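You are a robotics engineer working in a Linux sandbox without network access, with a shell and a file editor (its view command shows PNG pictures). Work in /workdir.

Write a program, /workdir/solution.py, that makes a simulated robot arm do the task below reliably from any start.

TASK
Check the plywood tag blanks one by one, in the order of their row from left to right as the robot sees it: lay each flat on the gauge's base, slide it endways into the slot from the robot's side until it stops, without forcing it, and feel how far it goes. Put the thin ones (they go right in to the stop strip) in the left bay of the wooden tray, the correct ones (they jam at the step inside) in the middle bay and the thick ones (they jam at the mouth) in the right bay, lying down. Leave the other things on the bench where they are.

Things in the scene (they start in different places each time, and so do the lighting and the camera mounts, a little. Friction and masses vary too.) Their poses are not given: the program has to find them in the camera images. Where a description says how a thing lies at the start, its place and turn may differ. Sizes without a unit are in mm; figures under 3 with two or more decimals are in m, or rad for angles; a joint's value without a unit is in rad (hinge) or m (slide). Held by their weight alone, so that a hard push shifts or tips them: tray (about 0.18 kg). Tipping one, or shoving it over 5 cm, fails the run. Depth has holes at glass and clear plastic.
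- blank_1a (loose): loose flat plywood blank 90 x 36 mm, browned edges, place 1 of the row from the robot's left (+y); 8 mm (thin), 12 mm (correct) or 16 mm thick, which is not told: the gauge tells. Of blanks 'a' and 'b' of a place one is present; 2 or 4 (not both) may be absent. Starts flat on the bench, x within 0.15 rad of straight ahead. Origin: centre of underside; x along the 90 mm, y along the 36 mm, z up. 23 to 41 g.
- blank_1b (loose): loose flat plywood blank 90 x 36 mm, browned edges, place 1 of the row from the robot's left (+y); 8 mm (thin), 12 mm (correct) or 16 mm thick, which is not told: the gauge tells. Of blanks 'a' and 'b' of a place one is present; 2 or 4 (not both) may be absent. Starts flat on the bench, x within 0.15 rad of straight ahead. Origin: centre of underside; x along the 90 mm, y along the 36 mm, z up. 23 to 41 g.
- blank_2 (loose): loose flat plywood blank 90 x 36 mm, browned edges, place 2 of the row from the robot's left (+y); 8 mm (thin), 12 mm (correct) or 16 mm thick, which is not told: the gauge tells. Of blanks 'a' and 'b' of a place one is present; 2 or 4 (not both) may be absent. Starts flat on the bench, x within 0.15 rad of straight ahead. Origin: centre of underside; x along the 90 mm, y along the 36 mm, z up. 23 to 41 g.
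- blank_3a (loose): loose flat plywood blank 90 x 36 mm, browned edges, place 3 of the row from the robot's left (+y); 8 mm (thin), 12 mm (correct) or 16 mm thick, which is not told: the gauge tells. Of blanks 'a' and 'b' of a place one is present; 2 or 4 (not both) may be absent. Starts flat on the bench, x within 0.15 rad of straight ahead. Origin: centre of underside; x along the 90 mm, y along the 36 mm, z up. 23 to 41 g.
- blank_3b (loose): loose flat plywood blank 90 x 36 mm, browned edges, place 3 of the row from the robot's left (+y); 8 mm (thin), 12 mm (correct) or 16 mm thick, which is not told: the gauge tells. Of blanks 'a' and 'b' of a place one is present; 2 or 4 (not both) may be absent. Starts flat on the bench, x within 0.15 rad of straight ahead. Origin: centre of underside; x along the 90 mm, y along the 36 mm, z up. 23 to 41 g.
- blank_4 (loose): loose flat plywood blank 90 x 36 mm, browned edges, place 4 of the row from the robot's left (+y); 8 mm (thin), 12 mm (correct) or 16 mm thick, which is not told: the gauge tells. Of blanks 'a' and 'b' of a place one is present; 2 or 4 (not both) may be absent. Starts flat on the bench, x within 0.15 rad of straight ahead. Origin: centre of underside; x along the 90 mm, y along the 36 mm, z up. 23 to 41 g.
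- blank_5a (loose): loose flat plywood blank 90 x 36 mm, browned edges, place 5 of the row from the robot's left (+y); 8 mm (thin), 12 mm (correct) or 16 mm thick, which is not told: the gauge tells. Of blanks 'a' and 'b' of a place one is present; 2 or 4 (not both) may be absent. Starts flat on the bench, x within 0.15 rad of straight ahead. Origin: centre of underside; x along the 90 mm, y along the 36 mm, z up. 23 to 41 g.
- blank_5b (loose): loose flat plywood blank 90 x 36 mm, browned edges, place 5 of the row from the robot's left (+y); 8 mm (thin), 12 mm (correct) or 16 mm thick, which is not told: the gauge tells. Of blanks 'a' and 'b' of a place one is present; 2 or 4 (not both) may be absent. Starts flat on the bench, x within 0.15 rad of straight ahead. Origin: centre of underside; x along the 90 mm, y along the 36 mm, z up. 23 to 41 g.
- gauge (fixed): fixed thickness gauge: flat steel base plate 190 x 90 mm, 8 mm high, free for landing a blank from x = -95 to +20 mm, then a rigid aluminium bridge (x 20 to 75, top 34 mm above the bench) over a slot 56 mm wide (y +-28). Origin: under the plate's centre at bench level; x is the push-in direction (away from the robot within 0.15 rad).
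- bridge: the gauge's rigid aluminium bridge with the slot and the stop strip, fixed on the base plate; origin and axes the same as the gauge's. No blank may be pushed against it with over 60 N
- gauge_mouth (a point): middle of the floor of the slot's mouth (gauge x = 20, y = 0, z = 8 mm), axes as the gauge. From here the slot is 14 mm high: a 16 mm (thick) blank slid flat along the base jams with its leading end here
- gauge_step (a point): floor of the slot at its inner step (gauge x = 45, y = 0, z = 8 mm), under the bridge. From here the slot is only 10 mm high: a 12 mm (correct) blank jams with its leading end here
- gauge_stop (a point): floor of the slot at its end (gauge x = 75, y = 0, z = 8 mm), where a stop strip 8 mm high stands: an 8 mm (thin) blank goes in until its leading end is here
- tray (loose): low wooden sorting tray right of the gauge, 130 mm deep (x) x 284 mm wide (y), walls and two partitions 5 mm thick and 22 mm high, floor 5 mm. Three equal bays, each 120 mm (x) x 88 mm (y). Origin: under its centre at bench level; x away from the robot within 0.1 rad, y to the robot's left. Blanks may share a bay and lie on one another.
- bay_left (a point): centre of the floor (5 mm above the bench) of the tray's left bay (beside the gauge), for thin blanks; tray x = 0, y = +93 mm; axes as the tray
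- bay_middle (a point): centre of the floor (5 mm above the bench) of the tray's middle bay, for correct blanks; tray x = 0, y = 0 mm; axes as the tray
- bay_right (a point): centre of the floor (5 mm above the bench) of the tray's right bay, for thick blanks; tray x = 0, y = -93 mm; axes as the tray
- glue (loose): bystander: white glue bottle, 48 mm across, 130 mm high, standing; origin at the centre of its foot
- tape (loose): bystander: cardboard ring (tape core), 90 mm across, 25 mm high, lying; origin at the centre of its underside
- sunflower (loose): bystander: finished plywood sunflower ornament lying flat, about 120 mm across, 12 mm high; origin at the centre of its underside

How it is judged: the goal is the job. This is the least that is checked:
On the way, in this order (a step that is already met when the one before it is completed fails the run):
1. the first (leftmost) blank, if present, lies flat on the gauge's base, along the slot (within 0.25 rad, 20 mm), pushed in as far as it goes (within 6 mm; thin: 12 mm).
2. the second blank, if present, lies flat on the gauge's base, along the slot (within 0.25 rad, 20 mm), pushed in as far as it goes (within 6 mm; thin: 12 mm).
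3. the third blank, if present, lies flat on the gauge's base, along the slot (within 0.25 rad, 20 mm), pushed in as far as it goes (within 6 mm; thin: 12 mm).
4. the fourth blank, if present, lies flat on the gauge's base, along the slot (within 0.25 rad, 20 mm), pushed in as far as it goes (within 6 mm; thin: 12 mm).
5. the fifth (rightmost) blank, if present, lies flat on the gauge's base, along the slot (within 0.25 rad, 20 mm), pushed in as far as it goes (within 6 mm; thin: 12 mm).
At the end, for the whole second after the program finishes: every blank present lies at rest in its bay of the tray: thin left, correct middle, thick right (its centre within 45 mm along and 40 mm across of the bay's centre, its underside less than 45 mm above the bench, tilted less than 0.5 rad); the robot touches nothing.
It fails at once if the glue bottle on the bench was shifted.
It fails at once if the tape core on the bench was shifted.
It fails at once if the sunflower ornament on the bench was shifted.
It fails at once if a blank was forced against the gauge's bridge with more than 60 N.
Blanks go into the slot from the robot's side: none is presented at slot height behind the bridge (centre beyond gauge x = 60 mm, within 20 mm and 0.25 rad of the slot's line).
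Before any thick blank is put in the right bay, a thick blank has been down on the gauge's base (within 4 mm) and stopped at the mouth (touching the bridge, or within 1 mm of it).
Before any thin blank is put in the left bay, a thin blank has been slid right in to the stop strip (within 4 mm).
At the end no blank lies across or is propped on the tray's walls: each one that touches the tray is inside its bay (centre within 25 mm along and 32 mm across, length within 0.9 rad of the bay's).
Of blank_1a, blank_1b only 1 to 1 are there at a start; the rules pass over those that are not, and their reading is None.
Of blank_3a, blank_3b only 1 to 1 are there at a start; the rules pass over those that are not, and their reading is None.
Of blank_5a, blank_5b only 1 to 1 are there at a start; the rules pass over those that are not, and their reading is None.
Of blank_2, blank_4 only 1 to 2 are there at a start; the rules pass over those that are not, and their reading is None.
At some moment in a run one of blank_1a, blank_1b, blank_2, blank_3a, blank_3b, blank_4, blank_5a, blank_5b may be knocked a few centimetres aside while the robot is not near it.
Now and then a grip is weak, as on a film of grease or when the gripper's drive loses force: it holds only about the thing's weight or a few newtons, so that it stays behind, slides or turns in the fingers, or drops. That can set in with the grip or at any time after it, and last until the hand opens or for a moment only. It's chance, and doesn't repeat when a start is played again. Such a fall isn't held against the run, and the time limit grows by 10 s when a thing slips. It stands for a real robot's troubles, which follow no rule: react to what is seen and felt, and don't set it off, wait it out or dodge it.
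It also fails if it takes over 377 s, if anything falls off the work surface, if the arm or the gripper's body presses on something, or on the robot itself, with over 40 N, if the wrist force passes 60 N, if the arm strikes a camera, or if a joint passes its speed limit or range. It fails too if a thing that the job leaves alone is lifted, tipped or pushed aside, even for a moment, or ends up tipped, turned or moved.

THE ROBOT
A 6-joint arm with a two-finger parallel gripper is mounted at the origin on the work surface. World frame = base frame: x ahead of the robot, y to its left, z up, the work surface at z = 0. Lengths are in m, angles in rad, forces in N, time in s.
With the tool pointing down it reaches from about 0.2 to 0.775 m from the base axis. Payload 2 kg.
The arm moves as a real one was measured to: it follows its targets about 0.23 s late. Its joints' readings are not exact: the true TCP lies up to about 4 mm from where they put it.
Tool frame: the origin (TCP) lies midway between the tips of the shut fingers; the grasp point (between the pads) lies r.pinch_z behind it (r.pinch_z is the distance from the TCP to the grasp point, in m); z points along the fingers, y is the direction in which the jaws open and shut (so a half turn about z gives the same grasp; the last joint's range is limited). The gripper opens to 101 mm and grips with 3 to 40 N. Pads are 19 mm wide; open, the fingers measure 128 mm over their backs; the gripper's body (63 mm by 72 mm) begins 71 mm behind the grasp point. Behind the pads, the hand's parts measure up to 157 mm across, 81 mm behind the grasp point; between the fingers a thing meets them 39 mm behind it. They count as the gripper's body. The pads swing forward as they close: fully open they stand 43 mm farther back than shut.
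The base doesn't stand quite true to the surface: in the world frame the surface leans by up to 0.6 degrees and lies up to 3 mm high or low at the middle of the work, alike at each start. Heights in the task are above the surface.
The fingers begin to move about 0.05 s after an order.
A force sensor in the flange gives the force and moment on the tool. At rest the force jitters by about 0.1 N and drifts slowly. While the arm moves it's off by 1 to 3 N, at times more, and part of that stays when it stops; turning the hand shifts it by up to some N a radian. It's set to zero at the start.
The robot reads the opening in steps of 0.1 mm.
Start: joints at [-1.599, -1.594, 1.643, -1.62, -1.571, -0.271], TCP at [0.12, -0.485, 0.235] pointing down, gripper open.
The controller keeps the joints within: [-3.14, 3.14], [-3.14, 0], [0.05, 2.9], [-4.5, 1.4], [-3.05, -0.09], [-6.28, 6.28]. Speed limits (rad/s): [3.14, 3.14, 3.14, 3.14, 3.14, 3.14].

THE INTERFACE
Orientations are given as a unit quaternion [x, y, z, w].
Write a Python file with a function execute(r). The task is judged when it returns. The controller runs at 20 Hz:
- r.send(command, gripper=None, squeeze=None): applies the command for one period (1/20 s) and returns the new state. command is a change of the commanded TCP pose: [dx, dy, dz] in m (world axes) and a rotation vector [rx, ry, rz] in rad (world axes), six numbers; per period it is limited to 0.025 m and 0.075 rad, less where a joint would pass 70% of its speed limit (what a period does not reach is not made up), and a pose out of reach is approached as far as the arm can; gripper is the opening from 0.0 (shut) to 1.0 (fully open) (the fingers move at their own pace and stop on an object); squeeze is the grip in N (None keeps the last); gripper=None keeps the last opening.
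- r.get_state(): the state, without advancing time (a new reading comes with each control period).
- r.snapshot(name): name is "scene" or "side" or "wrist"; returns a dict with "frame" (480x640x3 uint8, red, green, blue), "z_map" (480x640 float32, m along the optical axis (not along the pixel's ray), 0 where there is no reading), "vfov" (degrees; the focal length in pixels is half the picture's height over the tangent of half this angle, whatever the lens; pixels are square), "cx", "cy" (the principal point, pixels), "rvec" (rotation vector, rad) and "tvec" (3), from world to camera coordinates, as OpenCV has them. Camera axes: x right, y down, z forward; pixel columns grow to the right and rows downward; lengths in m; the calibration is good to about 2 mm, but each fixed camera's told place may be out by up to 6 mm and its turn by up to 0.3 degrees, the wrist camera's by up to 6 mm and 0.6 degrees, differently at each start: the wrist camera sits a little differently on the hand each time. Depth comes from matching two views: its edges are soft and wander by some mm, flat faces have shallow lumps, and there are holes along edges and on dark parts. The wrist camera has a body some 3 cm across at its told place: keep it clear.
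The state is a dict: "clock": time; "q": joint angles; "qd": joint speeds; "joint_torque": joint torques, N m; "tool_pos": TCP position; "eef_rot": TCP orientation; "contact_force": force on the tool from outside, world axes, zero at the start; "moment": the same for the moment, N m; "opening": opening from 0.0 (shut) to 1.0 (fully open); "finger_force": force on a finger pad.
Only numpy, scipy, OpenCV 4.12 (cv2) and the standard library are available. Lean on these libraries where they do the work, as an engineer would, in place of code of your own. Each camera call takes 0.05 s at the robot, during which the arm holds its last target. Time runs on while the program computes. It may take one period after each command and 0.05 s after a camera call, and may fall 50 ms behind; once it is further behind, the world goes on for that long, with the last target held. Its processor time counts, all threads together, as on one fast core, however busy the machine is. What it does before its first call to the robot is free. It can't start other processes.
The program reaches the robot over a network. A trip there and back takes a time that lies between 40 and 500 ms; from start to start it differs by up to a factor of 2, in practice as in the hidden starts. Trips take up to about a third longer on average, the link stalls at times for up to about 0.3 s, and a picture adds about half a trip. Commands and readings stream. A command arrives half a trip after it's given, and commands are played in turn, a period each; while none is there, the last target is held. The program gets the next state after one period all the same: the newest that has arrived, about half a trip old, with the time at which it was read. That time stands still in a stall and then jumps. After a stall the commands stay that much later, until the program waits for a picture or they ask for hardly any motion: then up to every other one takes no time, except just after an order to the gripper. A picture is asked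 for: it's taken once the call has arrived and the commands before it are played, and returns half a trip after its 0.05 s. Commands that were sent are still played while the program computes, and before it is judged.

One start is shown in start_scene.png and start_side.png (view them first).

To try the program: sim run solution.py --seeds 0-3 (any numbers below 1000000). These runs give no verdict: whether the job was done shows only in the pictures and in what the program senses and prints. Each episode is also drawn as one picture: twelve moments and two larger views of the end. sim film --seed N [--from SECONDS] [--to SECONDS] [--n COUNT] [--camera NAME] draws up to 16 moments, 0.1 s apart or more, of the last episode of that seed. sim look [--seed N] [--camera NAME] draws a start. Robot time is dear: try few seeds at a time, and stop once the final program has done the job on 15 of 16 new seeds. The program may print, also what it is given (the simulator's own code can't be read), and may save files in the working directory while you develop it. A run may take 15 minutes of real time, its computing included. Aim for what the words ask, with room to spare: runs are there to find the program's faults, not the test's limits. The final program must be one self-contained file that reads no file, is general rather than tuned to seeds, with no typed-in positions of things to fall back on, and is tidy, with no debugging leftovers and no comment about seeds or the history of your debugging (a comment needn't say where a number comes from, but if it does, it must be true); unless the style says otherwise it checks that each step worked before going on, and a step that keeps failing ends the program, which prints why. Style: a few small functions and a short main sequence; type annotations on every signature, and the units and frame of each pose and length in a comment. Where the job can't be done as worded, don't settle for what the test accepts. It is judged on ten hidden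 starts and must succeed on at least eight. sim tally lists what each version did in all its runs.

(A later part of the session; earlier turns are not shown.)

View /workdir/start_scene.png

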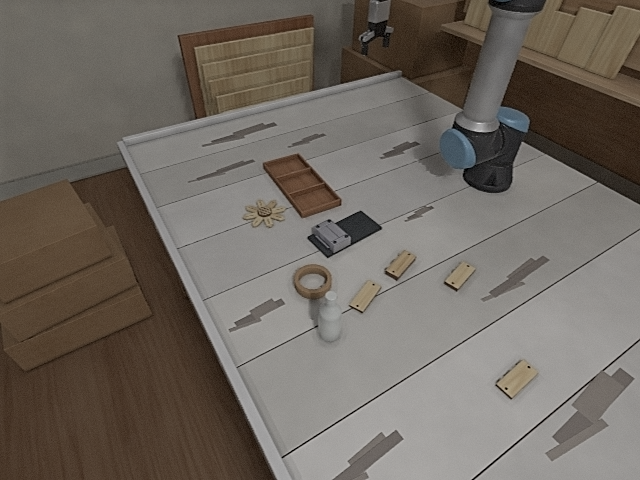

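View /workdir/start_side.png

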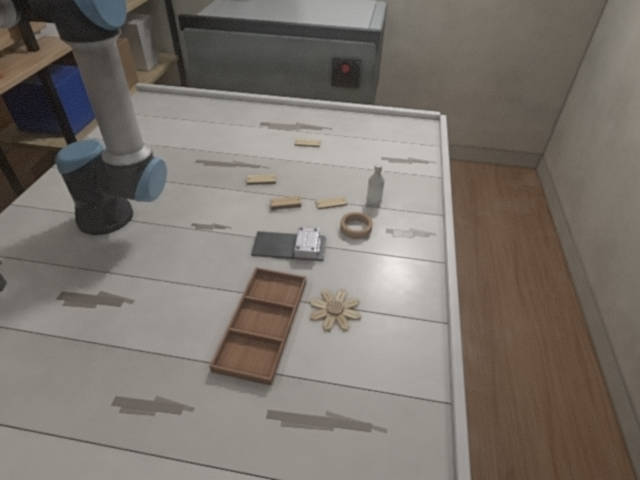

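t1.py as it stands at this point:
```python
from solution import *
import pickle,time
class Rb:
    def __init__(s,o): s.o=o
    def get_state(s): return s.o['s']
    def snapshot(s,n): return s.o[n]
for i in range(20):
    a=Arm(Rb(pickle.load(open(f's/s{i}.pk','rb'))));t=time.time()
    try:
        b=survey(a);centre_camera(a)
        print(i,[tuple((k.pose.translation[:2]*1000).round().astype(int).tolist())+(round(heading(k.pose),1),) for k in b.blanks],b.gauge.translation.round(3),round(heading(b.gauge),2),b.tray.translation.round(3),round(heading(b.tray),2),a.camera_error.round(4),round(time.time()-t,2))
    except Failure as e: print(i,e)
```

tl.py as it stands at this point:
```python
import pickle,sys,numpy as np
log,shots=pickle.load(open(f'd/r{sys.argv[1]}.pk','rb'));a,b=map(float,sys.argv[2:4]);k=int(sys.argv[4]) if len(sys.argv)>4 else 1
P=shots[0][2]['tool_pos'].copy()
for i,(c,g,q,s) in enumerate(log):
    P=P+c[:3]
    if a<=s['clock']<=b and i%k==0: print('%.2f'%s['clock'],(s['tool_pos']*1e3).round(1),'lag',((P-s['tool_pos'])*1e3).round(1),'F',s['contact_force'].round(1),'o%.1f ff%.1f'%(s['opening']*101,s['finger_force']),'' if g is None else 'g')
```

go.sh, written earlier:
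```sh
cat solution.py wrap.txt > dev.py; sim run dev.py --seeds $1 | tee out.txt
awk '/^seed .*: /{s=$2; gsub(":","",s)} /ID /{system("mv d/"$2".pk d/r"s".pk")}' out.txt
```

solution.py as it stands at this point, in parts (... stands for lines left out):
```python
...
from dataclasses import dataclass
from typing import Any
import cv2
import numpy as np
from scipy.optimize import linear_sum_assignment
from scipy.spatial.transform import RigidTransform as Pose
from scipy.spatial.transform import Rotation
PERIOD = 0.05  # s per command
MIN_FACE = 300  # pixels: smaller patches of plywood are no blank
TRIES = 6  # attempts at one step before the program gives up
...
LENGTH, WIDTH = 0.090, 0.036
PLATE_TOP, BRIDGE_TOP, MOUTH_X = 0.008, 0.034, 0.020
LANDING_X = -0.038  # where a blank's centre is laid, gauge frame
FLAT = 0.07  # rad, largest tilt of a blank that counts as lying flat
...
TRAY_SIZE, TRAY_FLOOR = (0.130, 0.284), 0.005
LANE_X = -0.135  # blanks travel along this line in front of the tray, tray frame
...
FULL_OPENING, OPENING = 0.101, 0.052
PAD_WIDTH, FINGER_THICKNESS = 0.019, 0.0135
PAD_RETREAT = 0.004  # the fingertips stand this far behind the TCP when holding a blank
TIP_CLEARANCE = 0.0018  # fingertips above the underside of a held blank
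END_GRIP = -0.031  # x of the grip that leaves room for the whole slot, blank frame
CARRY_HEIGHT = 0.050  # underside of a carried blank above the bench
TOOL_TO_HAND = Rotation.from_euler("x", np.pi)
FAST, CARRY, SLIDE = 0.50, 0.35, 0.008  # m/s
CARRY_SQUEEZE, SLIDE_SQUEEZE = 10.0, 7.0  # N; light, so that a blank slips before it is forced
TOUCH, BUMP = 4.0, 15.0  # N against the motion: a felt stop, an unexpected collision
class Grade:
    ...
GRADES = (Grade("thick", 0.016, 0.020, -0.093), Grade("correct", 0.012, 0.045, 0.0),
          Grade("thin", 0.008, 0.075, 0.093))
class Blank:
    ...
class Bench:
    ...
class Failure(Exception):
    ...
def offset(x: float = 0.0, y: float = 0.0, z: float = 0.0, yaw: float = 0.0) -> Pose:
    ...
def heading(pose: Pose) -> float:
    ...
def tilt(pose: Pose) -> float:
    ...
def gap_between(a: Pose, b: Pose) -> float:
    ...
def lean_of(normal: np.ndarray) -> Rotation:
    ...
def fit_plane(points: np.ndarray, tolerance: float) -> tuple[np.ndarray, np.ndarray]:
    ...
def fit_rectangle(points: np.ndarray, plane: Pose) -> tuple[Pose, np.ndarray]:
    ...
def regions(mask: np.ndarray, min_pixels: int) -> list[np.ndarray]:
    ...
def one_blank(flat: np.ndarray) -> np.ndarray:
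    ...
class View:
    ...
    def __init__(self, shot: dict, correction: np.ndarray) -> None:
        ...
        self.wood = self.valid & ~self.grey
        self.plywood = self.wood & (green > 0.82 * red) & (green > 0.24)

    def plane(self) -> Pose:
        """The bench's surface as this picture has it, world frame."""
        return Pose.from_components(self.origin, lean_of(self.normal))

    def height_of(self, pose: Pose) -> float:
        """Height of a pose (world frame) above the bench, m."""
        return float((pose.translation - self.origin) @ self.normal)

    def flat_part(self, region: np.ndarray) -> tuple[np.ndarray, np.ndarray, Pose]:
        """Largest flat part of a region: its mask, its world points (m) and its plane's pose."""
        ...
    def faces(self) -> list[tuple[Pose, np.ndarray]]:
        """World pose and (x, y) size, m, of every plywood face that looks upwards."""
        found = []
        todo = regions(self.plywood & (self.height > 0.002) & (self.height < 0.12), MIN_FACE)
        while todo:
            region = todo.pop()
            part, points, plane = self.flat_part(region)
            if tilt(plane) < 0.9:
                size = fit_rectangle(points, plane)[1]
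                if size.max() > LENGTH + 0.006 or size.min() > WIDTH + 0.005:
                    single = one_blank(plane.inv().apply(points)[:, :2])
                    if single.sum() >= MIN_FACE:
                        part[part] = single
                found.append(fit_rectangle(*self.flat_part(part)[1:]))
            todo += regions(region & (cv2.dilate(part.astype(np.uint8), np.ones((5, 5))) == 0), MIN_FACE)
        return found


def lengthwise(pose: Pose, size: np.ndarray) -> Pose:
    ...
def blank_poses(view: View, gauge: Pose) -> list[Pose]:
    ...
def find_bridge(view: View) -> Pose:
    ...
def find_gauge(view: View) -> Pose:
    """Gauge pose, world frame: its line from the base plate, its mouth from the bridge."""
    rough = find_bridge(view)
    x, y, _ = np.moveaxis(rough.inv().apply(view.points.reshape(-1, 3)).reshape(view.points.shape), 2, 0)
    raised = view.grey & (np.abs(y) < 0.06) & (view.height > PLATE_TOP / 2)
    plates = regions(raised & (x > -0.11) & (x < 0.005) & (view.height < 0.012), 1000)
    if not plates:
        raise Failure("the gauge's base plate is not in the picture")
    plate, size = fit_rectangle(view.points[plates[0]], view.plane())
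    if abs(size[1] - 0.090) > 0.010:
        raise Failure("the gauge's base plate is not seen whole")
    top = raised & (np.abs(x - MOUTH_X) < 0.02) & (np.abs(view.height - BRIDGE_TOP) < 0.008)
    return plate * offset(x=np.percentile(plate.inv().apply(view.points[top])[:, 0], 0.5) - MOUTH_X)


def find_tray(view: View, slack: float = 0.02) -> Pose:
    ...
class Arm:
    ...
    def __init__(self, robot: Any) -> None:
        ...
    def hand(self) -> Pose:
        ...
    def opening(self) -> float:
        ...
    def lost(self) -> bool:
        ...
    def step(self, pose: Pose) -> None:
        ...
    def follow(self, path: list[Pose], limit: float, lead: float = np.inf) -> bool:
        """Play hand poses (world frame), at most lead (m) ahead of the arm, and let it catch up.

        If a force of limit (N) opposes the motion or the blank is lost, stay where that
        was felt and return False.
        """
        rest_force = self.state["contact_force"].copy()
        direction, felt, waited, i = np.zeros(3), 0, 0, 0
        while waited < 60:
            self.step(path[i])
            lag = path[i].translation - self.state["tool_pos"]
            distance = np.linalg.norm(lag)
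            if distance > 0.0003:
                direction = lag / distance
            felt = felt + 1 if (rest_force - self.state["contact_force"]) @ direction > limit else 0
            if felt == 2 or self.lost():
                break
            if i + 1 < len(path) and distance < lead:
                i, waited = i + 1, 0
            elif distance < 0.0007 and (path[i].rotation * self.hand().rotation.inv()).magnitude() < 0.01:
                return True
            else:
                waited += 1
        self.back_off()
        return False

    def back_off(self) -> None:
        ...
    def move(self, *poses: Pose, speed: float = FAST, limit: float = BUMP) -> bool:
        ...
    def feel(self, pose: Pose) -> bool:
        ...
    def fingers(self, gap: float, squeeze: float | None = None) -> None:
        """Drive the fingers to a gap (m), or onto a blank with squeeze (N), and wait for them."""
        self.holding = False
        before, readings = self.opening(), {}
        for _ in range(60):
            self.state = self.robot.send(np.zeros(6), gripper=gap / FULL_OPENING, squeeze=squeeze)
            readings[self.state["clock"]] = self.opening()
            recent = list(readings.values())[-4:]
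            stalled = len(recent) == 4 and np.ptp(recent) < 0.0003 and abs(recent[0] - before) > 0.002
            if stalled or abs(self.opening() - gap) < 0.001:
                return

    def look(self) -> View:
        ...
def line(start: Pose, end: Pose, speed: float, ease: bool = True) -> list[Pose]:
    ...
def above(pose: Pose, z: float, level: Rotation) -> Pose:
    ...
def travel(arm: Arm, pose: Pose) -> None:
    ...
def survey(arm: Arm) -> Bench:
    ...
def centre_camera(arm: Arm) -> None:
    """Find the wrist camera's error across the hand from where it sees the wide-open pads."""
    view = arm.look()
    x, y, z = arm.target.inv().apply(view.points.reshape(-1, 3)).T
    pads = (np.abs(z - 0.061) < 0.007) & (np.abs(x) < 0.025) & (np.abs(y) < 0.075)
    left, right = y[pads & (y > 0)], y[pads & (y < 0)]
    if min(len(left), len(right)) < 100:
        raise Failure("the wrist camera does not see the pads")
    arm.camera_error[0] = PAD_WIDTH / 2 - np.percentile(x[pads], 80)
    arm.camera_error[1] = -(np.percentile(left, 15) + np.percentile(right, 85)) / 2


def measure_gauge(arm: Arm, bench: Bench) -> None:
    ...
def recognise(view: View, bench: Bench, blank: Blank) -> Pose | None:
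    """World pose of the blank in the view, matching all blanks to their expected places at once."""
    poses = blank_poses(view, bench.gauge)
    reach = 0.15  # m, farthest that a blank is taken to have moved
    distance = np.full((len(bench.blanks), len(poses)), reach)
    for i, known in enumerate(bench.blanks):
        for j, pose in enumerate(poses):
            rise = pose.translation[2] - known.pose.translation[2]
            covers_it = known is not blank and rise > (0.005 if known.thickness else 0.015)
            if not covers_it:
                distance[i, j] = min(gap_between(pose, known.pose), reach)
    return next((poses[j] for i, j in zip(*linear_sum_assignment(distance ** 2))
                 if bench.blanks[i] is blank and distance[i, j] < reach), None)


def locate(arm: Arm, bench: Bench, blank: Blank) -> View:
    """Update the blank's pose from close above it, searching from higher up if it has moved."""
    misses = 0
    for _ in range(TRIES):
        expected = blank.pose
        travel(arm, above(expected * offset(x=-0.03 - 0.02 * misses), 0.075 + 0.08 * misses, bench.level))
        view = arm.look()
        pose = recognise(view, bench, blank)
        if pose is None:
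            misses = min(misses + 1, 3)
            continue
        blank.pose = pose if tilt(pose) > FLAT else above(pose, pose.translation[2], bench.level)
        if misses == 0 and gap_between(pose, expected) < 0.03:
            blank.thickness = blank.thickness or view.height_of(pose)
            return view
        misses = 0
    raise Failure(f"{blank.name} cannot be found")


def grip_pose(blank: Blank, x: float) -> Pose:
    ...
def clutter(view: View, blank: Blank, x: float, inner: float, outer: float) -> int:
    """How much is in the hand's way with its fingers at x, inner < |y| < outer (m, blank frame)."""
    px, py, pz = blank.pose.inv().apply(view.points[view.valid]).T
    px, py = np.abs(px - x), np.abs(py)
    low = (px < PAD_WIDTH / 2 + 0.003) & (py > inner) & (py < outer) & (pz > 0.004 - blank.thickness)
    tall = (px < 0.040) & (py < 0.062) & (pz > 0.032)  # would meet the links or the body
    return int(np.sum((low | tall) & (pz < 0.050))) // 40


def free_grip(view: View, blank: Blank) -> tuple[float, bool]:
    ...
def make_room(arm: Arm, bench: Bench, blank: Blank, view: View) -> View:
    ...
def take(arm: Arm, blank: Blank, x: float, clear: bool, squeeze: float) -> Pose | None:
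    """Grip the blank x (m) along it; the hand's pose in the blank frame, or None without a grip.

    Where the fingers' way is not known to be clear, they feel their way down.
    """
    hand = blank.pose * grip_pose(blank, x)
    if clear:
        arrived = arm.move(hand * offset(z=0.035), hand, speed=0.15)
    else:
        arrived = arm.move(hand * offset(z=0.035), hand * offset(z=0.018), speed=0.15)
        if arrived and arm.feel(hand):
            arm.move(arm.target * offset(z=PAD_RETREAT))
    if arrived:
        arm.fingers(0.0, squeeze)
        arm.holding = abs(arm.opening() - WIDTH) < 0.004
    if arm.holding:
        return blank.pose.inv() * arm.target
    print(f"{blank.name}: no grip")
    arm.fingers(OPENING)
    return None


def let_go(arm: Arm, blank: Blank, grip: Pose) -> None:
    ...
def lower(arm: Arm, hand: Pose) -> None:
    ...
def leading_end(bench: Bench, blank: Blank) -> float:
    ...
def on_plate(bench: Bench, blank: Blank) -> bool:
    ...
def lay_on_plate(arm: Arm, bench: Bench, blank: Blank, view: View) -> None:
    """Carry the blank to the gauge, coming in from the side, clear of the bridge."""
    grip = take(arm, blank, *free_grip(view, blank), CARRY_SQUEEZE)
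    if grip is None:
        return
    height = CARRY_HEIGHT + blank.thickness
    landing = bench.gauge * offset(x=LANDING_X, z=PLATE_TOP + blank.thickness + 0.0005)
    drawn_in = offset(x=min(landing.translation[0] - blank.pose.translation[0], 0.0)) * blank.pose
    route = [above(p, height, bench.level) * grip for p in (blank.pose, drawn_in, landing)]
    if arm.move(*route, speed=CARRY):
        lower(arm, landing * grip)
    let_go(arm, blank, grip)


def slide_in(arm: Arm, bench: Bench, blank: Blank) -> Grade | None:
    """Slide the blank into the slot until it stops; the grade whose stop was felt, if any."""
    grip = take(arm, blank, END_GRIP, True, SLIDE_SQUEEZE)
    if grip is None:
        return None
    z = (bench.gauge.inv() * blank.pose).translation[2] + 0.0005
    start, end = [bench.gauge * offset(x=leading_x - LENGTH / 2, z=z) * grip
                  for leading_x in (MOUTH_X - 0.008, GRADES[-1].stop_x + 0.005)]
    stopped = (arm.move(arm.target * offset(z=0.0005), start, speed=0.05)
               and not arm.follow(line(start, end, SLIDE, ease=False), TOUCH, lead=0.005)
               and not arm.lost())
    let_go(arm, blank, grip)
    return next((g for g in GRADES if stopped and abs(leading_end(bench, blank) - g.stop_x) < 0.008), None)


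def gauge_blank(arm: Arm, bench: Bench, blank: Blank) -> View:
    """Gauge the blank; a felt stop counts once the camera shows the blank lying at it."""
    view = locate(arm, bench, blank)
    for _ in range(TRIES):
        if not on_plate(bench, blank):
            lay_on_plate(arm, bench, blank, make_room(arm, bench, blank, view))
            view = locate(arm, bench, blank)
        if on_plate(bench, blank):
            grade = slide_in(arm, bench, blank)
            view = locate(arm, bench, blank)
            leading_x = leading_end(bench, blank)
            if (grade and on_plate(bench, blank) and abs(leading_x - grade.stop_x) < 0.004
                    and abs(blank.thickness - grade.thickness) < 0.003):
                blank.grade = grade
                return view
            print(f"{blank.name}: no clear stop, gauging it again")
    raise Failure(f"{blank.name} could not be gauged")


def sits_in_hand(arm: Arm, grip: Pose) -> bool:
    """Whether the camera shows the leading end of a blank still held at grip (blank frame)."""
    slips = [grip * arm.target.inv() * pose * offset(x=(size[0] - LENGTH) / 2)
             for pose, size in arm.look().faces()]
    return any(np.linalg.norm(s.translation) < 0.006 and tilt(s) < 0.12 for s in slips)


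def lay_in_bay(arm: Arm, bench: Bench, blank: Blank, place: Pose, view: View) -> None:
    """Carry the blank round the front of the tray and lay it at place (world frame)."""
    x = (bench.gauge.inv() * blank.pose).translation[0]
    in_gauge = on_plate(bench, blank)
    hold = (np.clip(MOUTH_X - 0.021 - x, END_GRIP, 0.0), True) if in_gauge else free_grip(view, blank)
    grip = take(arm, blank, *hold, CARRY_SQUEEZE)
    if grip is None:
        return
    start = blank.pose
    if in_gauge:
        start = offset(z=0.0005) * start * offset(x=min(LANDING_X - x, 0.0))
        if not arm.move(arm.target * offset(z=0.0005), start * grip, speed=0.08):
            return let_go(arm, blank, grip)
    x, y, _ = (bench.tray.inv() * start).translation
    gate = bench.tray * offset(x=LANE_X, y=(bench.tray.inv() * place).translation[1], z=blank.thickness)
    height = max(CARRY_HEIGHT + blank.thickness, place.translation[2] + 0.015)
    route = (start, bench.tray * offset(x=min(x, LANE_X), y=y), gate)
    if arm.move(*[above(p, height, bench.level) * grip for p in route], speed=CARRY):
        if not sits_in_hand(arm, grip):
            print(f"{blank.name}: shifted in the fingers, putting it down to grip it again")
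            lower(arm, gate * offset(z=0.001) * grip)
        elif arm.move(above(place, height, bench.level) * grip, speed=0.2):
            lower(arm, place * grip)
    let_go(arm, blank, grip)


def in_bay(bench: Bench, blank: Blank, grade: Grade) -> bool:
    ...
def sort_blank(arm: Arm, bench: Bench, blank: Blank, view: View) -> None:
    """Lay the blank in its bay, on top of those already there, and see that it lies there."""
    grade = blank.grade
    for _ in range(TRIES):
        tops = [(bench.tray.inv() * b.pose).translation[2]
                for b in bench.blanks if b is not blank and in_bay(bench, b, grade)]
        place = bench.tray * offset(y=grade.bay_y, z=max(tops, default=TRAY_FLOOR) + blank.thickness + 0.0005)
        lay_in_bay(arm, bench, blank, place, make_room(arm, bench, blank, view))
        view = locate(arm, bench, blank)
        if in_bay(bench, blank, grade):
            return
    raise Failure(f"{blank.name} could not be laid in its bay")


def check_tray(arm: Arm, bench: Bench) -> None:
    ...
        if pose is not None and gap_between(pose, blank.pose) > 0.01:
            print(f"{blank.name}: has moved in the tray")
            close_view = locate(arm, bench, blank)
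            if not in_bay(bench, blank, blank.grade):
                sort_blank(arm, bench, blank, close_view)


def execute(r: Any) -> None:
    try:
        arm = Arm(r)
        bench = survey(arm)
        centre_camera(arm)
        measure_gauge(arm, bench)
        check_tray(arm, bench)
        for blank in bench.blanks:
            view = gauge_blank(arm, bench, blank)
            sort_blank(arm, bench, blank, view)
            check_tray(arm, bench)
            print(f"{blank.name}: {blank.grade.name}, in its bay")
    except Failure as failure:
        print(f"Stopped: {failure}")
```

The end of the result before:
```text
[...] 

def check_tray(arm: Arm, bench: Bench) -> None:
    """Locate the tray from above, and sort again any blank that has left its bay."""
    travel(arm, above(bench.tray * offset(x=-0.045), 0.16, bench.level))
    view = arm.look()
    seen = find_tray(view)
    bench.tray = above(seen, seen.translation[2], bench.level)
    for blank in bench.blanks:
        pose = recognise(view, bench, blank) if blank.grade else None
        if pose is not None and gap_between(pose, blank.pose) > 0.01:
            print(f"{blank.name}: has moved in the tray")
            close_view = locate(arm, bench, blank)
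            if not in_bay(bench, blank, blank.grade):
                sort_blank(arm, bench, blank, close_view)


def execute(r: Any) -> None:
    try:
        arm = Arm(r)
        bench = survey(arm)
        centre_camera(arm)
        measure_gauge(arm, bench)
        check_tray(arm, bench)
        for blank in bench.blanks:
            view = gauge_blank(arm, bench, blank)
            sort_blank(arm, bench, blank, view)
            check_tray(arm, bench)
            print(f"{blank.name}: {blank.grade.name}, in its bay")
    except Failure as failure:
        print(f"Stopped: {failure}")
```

```bash
cd /workdir; python3 - <<'E'
s=open('solution.py').read()
def sub(a,b):
    global s
    assert a in s,a
    s=s.replace(a,b)
sub("        arm.fingers(0.0, squeeze)\n","        arm.fingers(WIDTH - 0.010, squeeze)  # any further and empty fingers would swing into the bench\n")
sub("  # any further and empty fingers would swing into the bench","  # not shut: empty fingers would hit the bench")
sub("""                distance[i, j] = min(gap_between(pose, known.pose), reach)""","""                weight = 2 if known is not blank and known.grade else 1  # sorted blanks stay put
                distance[i, j] = min(weight * gap_between(pose, known.pose), reach)""")
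sub("""            todo += regions(region & (cv2.dilate(part.astype(np.uint8), np.ones((5, 5))) == 0), MIN_FACE)""","""            done = cv2.dilate(part.astype(np.uint8), np.ones((5, 5))) > 0
            todo += regions(region & ~done, MIN_FACE)""")
sub("""    x, y, _ = np.moveaxis(rough.inv().apply(view.points.reshape(-1, 3)).reshape(view.points.shape), 2, 0)""","""    x, y, _ = view.in_frame(rough)""")
sub("""    x, y, z = arm.target.inv().apply(view.points.reshape(-1, 3)).T""","""    x, y, z = arm.look().in_frame(arm.target)""")
sub('''pads."""\n    view = arm.look()\n''','''pads."""\n''')
sub("""    def height_of(""",'''    def in_frame(self, frame: Pose) -> np.ndarray:
        """The x, y and z (m) of every pixel in a frame whose world pose is given."""
        return np.moveaxis((self.points - frame.translation) @ frame.rotation.as_matrix(), 2, 0)

    def height_of(''')
sub("blank.pose.inv().apply(view.points[view.valid]).T","view.in_frame(blank.pose)[:, view.valid]")
sub("np.percentile(plate.inv().apply(view.points[top])[:, 0], 0.5)","np.percentile(view.in_frame(plate)[0, top], 0.5)")
sub("""            if i + 1 < len(path) and distance < lead:""","""            turn = (path[i].rotation * self.hand().rotation.inv()).magnitude()
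            if i + 1 < len(path) and distance < lead:""")
sub("(path[i].rotation * self.hand().rotation.inv()).magnitude() < 0.01","turn < 0.01")
sub("""            stalled = len(recent) == 4 and np.ptp(recent) < 0.0003 and abs(recent[0] - before) > 0.002
            if stalled or""","""            still = len(recent) == 4 and np.ptp(recent) < 0.0003
            if (still and abs(recent[0] - before) > 0.002) or""")
sub("""        travel(arm, above(expected * offset(x=-0.03 - 0.02 * misses), 0.075 + 0.08 * misses, bench.level))""","""        behind = expected * offset(x=-0.03 - 0.02 * misses)  # keeps the fingers out of the way
        travel(arm, above(behind, 0.075 + 0.08 * misses, bench.level))""")
sub("""    low = (px < PAD_WIDTH / 2 + 0.003) & (py > inner) & (py < outer) & (pz > 0.004 - blank.thickness)""","""    low = (px < PAD_WIDTH / 2 + 0.003) & (py > inner) & (py < outer)""")
sub("(low | tall) & (pz < 0.050))) // 40","(low | tall) & (pz > 0.004 - blank.thickness) & (pz < 0.050))) // 40")
sub("""    return next((g for g in GRADES if stopped and abs(leading_end(bench, blank) - g.stop_x) < 0.008), None)""","""    felt_x = leading_end(bench, blank)
    return next((g for g in GRADES if stopped and abs(felt_x - g.stop_x) < 0.008), None)""")
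a=s.index("def lay_in_bay");b=s.index("    x, y, _ = (bench.tray.inv() * start)")
s=s[:a]+'''def withdraw(arm: Arm, bench: Bench, blank: Blank) -> Pose | None:
    """Grip the blank short of the bridge and draw it out; the hand's pose in the blank frame."""
    x = leading_end(bench, blank) - LENGTH / 2
    grip = take(arm, blank, np.clip(MOUTH_X - 0.021 - x, END_GRIP, 0.0), True, CARRY_SQUEEZE)
    if grip is None:
        return None
    raised = arm.target * offset(z=0.0005)
    if arm.move(raised, raised * offset(x=min(LANDING_X - x, 0.0)), speed=0.08):
        return grip
    let_go(arm, blank, grip)
    return None


def lay_in_bay(arm: Arm, bench: Bench, blank: Blank, place: Pose, view: View) -> None:
    """Carry the blank round the front of the tray and lay it at place (world frame)."""
    grip = (withdraw(arm, bench, blank) if on_plate(bench, blank)
            else take(arm, blank, *free_grip(view, blank), CARRY_SQUEEZE))
    if grip is None:
        return
    start = arm.target * grip.inv()
'''+s[b:]
sub("""    gate = bench.tray * offset(x=LANE_X, y=(bench.tray.inv() * place).translation[1], z=blank.thickness)""","""    gate = bench.tray * offset(x=LANE_X, y=blank.grade.bay_y, z=blank.thickness)""")
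sub("""        place = bench.tray * offset(y=grade.bay_y, z=max(tops, default=TRAY_FLOOR) + blank.thickness + 0.0005)""","""        top = max(tops, default=TRAY_FLOOR) + blank.thickness
        place = bench.tray * offset(y=grade.bay_y, z=top + 0.0005)""")
sub("""                blank.grade = grade
""","""                print(f"{blank.name}: stops {1000 * (leading_x - MOUTH_X):.0f} mm into the slot")
                blank.grade = grade
""")
sub('''"""Carry the blank to the gauge, coming in from the side, clear of the bridge."""''','''"""Carry the blank to the gauge's plate, keeping to the robot's side of the bridge."""''')
sub("def execute(r: Any) -> None:\n",'def execute(r: Any) -> None:\n    """Sort the whole row, or stop and say why."""\n')
open('solution.py','w').write(s)
E
awk 'length>100' solution.py; python3 t1.py | head -3; (bash go.sh 3; bash go.sh 8) | grep -v -e ' ID ' -e drawn; python3 tl.py 3 21 26 6
```

```text
0 [(410, 380, -0.0), (599, 278, 0.0), (458, 188, 0.3), (604, 110, 0.0), (473, 9, -0.5)] [ 0.47  -0.117  0.   ] -0.14 [ 0.419 -0.338  0.   ] 0.02 [0.0026 0.0023 0.    ] 0.21
1 [(433, 481, -0.1), (420, 367, 0.5), (568, 321, -0.0), (456, -42, -0.1)] [ 0.493 -0.142 -0.005] 0.13 [ 0.411 -0.401 -0.005] -0.02 [ 0.0022 -0.0036  0.    ] 0.15
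2 [(403, 342, -0.0), (493, 219, 0.1), (494, 137, -0.4), (647, 105, -0.2), (435, 66, -0.2)] [ 0.464 -0.092 -0.01 ] -0.07 [ 0.424 -0.332 -0.011] -0.1 [0.0046 0.0014 0.    ] 0.17
seed 3: ran (164.92 s, 3.5 s of it while the program computed)
  peaks (forces smoothed over 0.04 s; joint_speed as a share of its limit): {'wrist_N': 20.11, 'joint_speed': 0.37}
  printed:
    38.0   felt 46.1 t 12.1 peak 19
    39.5 blank 1 from the left: stops 26 mm into the slot
    53.3 blank 1 from the left: correct, in its bay
    73.6   felt 45.9 t 12.0 peak 19
    75.1 blank 2 from the left: stops 25 mm into the slot
    89.0 blank 2 from the left: correct, in its bay
    112.9   felt 75.9 t 8.0 peak 17
    114.4 blank 3 from the left: stops 55 mm into the slot
    129.2 blank 3 from the left: thin, in its bay
    133.6   moved blank 4 from the left [-24.  70.   4.] dyaw -0.09 tilt 0.01 G [-136.  248.   17.] T [-105.  482.   17.]
    147.1   felt 20.8 t 16.0 peak 18
    148.5 blank 4 from the left: stops 1 mm into the slot
    163.4 blank 4 from the left: thick, in its bay
1 run
seed 8: ran (219.28 s, 5.15 s of it while the program computed)
  peaks (forces smoothed over 0.04 s; joint_speed as a share of its limit): {'wrist_N': 18.8, 'joint_speed': 0.33}
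  printed:
    41.4   felt 45.4 t 12.0 peak 18
    43.0 blank 1 from the left: stops 24 mm into the slot
    58.0 blank 1 from the left: correct, in its bay
    77.0   felt 19.9 t 16.0 peak 14
    78.7 blank 2 from the left: stops -1 mm into the slot
    94.4 blank 2 from the left: thick, in its bay
    119.8   felt 74.8 t 7.9 peak 17
    121.4 blank 3 from the left: stops 55 mm into the slot
    136.9 blank 3 from the left: thin, in its bay
    141.8   moved blank 4 from the left [-0. 73.  0.] dyaw -0.10 tilt 0.01 G [-103.  288.    9.] T [-116.  538.   10.]
    163.4   felt 74.8 t 7.9 peak 17
    165.2 blank 4 from the left: stops 53 mm into the slot
    180.5 blank 4 from the left: thin, in its bay
    200.7   felt 45.1 t 11.9 peak 16
    202.5 blank 5 from the left: stops 24 mm into the slot
    217.7 blank 5 from the left: correct, in its bay
1 run
21.06 [596.6 337.3  57.2] lag [ 17.9   4.4 -27.2] F [-2.3 -0.1 -0.9] o52.0 ff0.0 
21.35 [611.5 341.   33.4] lag [  3.2   0.6 -33. ] F [-1.5  0.4 -0.6] o52.0 ff0.0 
21.66 [614.5 341.5   6.4] lag [  0.3  -0.  -11.5] F [-2.  -0.2  0. ] o52.0 ff0.0 
21.96 [614.8 341.5  -4. ] lag [ 0.1  0.  -1. ] F [-1.6 -0.  -0.3] o52.0 ff0.0 
22.26 [614.8 341.5  -4.9] lag [ 0.   0.  -0.1] F [-1.3  0.1 -0.2] o43.8 ff0.0 g
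22.55 [614.9 341.5  -4.9] lag [-0.1 -0.   1.3] F [-1.3 -0.3  1.4] o35.7 ff9.6 
22.86 [614.6 341.4  -2.1] lag [ 0.2  0.1 38.5] F [-0.9 -0.2 -1.9] o35.7 ff9.4 
23.15 [615.  341.6  28.4] lag [-13.1  -0.1  19.4] F [-0.3 -0.4 -0.8] o35.7 ff9.4 
23.46 [602.5 341.5  46. ] lag [-67.8  -0.    1.8] F [ 0.1  0.7 -0.7] o35.7 ff9.4 
23.75 [547.2 342.   48. ] lag [-56.1  -0.5  -0.2] F [-0.2 -0.4 -0.7] o35.7 ff9.4 
24.06 [499.2 340.9  48.1] lag [ -8.1 -35.7  -0.3] F [-1.1  1.3 -1. ] o35.7 ff9.4 
24.36 [492.1 309.5  47.9] lag [ -1.  -90.1  -0.1] F [-0.8 -0.  -1.5] o35.7 ff9.4 
24.64 [492.5 236.6  48.1] lag [  -1.5 -117.5   -0.3] F [-0.7 -0.7  0.2] o35.7 ff9.4 
24.96 [493.  134.4  48. ] lag [ -1.9 -95.3  -0.2] F [-2.6  0.5  1.2] o35.7 ff9.4 
25.25 [492.3  54.5  47.8] lag [ -1.2 -41.3  -0. ] F [ 0.3 -0.  -1.3] o35.7 ff9.4 
25.53 [491.3  18.8  47.8] lag [-0.2 -5.6  0. ] F [-0.9 -0.5 -0.9] o35.7 ff9.4 
25.86 [491.1  13.5  47.8] lag [ 0.  -0.4 -1.5] F [-0.9  0.1 -0.5] o35.7 ff9.4
```

```bash
cd /workdir; sed -i 's/stops {1000 \* (leading_x - MOUTH_X):.0f} mm into the slot/stops at gauge x = {1000 * leading_x:.0f} mm/; s/abs(leading_x - grade.stop_x) < 0.004/abs(leading_x - grade.stop_x) < 0.005/' solution.py; time sim run solution.py --seeds 100-107 | tee f1.txt | sed 's/ from the left//'
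```

```text
seed 100: ran (185.3 s, 4.91 s of it while the program computed)
  peaks (forces smoothed over 0.04 s; joint_speed as a share of its limit): {'wrist_N': 18.83, 'joint_speed': 0.35}
  printed:
    blank 1: no clear stop, gauging it again
    blank 1: stops at gauge x = 75 mm
    blank 1: thin, in its bay
    blank 2: stops at gauge x = 20 mm
    blank 2: thick, in its bay
    blank 3: stops at gauge x = 76 mm
    blank 3: thin, in its bay
    blank 4: stops at gauge x = 46 mm
    blank 4: correct, in its bay
seed 101: ran (190.56 s, 2.51 s of it while the program computed)
  peaks (forces smoothed over 0.04 s; joint_speed as a share of its limit): {'wrist_N': 18.68, 'joint_speed': 0.4}
  printed:
    blank 1: stops at gauge x = 75 mm
    blank 1: thin, in its bay
    blank 2: stops at gauge x = 75 mm
    blank 1: has moved in the tray
    blank 2: thin, in its bay
    blank 3: stops at gauge x = 75 mm
    blank 3: thin, in its bay
    blank 4: stops at gauge x = 45 mm
    blank 4: correct, in its bay
seed 102: ran (181.72 s, 1.28 s of it while the program computed)
  peaks (forces smoothed over 0.04 s; joint_speed as a share of its limit): {'wrist_N': 19.81, 'joint_speed': 0.45}
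  printed:
    blank 1: stops at gauge x = 74 mm
    blank 1: thin, in its bay
    blank 2: stops at gauge x = 74 mm
    blank 2: thin, in its bay
    blank 3: stops at gauge x = 74 mm
    blank 3: thin, in its bay
    blank 4: stops at gauge x = 45 mm
    blank 4: correct, in its bay
seed 103: ran (187.29 s, 3.76 s of it while the program computed)
  peaks (forces smoothed over 0.04 s; joint_speed as a share of its limit): {'wrist_N': 20.24, 'joint_speed': 0.44}
  printed:
    blank 1: stops at gauge x = 74 mm
    blank 1: thin, in its bay
    blank 2: stops at gauge x = 20 mm
    blank 2: thick, in its bay
    blank 3: stops at gauge x = 75 mm
    blank 3: thin, in its bay
    blank 4: stops at gauge x = 19 mm
    blank 4: thick, in its bay
    Stopped: the empty hand ran into something
seed 104: ran (162.97 s, 2.14 s of it while the program computed)
  peaks (forces smoothed over 0.04 s; joint_speed as a share of its limit): {'wrist_N': 18.44, 'joint_speed': 0.39}
  printed:
    blank 1: stops at gauge x = 44 mm
    blank 1: correct, in its bay
    blank 2: stops at gauge x = 20 mm
    blank 1: has moved in the tray
    blank 2: thick, in its bay
    blank 3: stops at gauge x = 45 mm
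    blank 3: correct, in its bay
    blank 4: stops at gauge x = 45 mm
    blank 4: correct, in its bay
seed 105: ran (177.49 s, 2.26 s of it while the program computed)
  peaks (forces smoothed over 0.04 s; joint_speed as a share of its limit): {'wrist_N': 22.13, 'joint_speed': 0.49}
  printed:
    blank 1: stops at gauge x = 45 mm
    blank 1: correct, in its bay
    blank 2: stops at gauge x = 20 mm
    blank 2: thick, in its bay
    blank 3: stops at gauge x = 75 mm
    blank 3: thin, in its bay
    blank 4: stops at gauge x = 20 mm
    blank 4: thick, in its bay
seed 106: ran (204.95 s, 2.57 s of it while the program computed)
  peaks (forces smoothed over 0.04 s; joint_speed as a share of its limit): {'wrist_N': 18.85, 'joint_speed': 0.37}
  printed:
    blank 1: stops at gauge x = 75 mm
    blank 1: thin, in its bay
    blank 2: slipped from the fingers
    blank 2: no clear stop, gauging it again
    blank 2: stops at gauge x = 45 mm
    blank 2: correct, in its bay
    blank 3: stops at gauge x = 75 mm
    blank 3: thin, in its bay
    blank 4: stops at gauge x = 45 mm
    blank 4: correct, in its bay
seed 107: ran (196.65 s, 1.93 s of it while the program computed)
  peaks (forces smoothed over 0.04 s; joint_speed as a share of its limit): {'wrist_N': 31.38, 'joint_speed': 0.45}
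  printed:
    blank 1: stops at gauge x = 44 mm
    blank 1: correct, in its bay
    blank 2: stops at gauge x = 44 mm
    blank 2: correct, in its bay
    blank 3: stops at gauge x = 75 mm
    blank 1: has moved in the tray
    blank 1: no grip
    blank 1: no grip
    blank 1: no grip
    blank 1: no grip
    blank 1: no grip
    blank 1: no grip
    Stopped: blank 1 could not be laid in its bay
seed 100 drawn, picture: /workdir/pics/film_67_100.png
seed 101 drawn, picture: /workdir/pics/film_67_101.png
seed 102 drawn, picture: /workdir/pics/film_67_102.png
seed 103 drawn, picture: /workdir/pics/film_67_103.png
seed 104 drawn, picture: /workdir/pics/film_67_104.png
seed 105 drawn, picture: /workdir/pics/film_67_105.png
seed 106 drawn, picture: /workdir/pics/film_67_106.png
seed 107 drawn, picture: /workdir/pics/film_67_107.png
8 run

real	7m32.730s
user	0m0.039s
sys	0m0.019s
```

View /workdir/pics/film_67_107.png

View /workdir/pics/film_67_103.png

View /workdir/pics/film_67_101.png

View /workdir/pics/film_67_104.png

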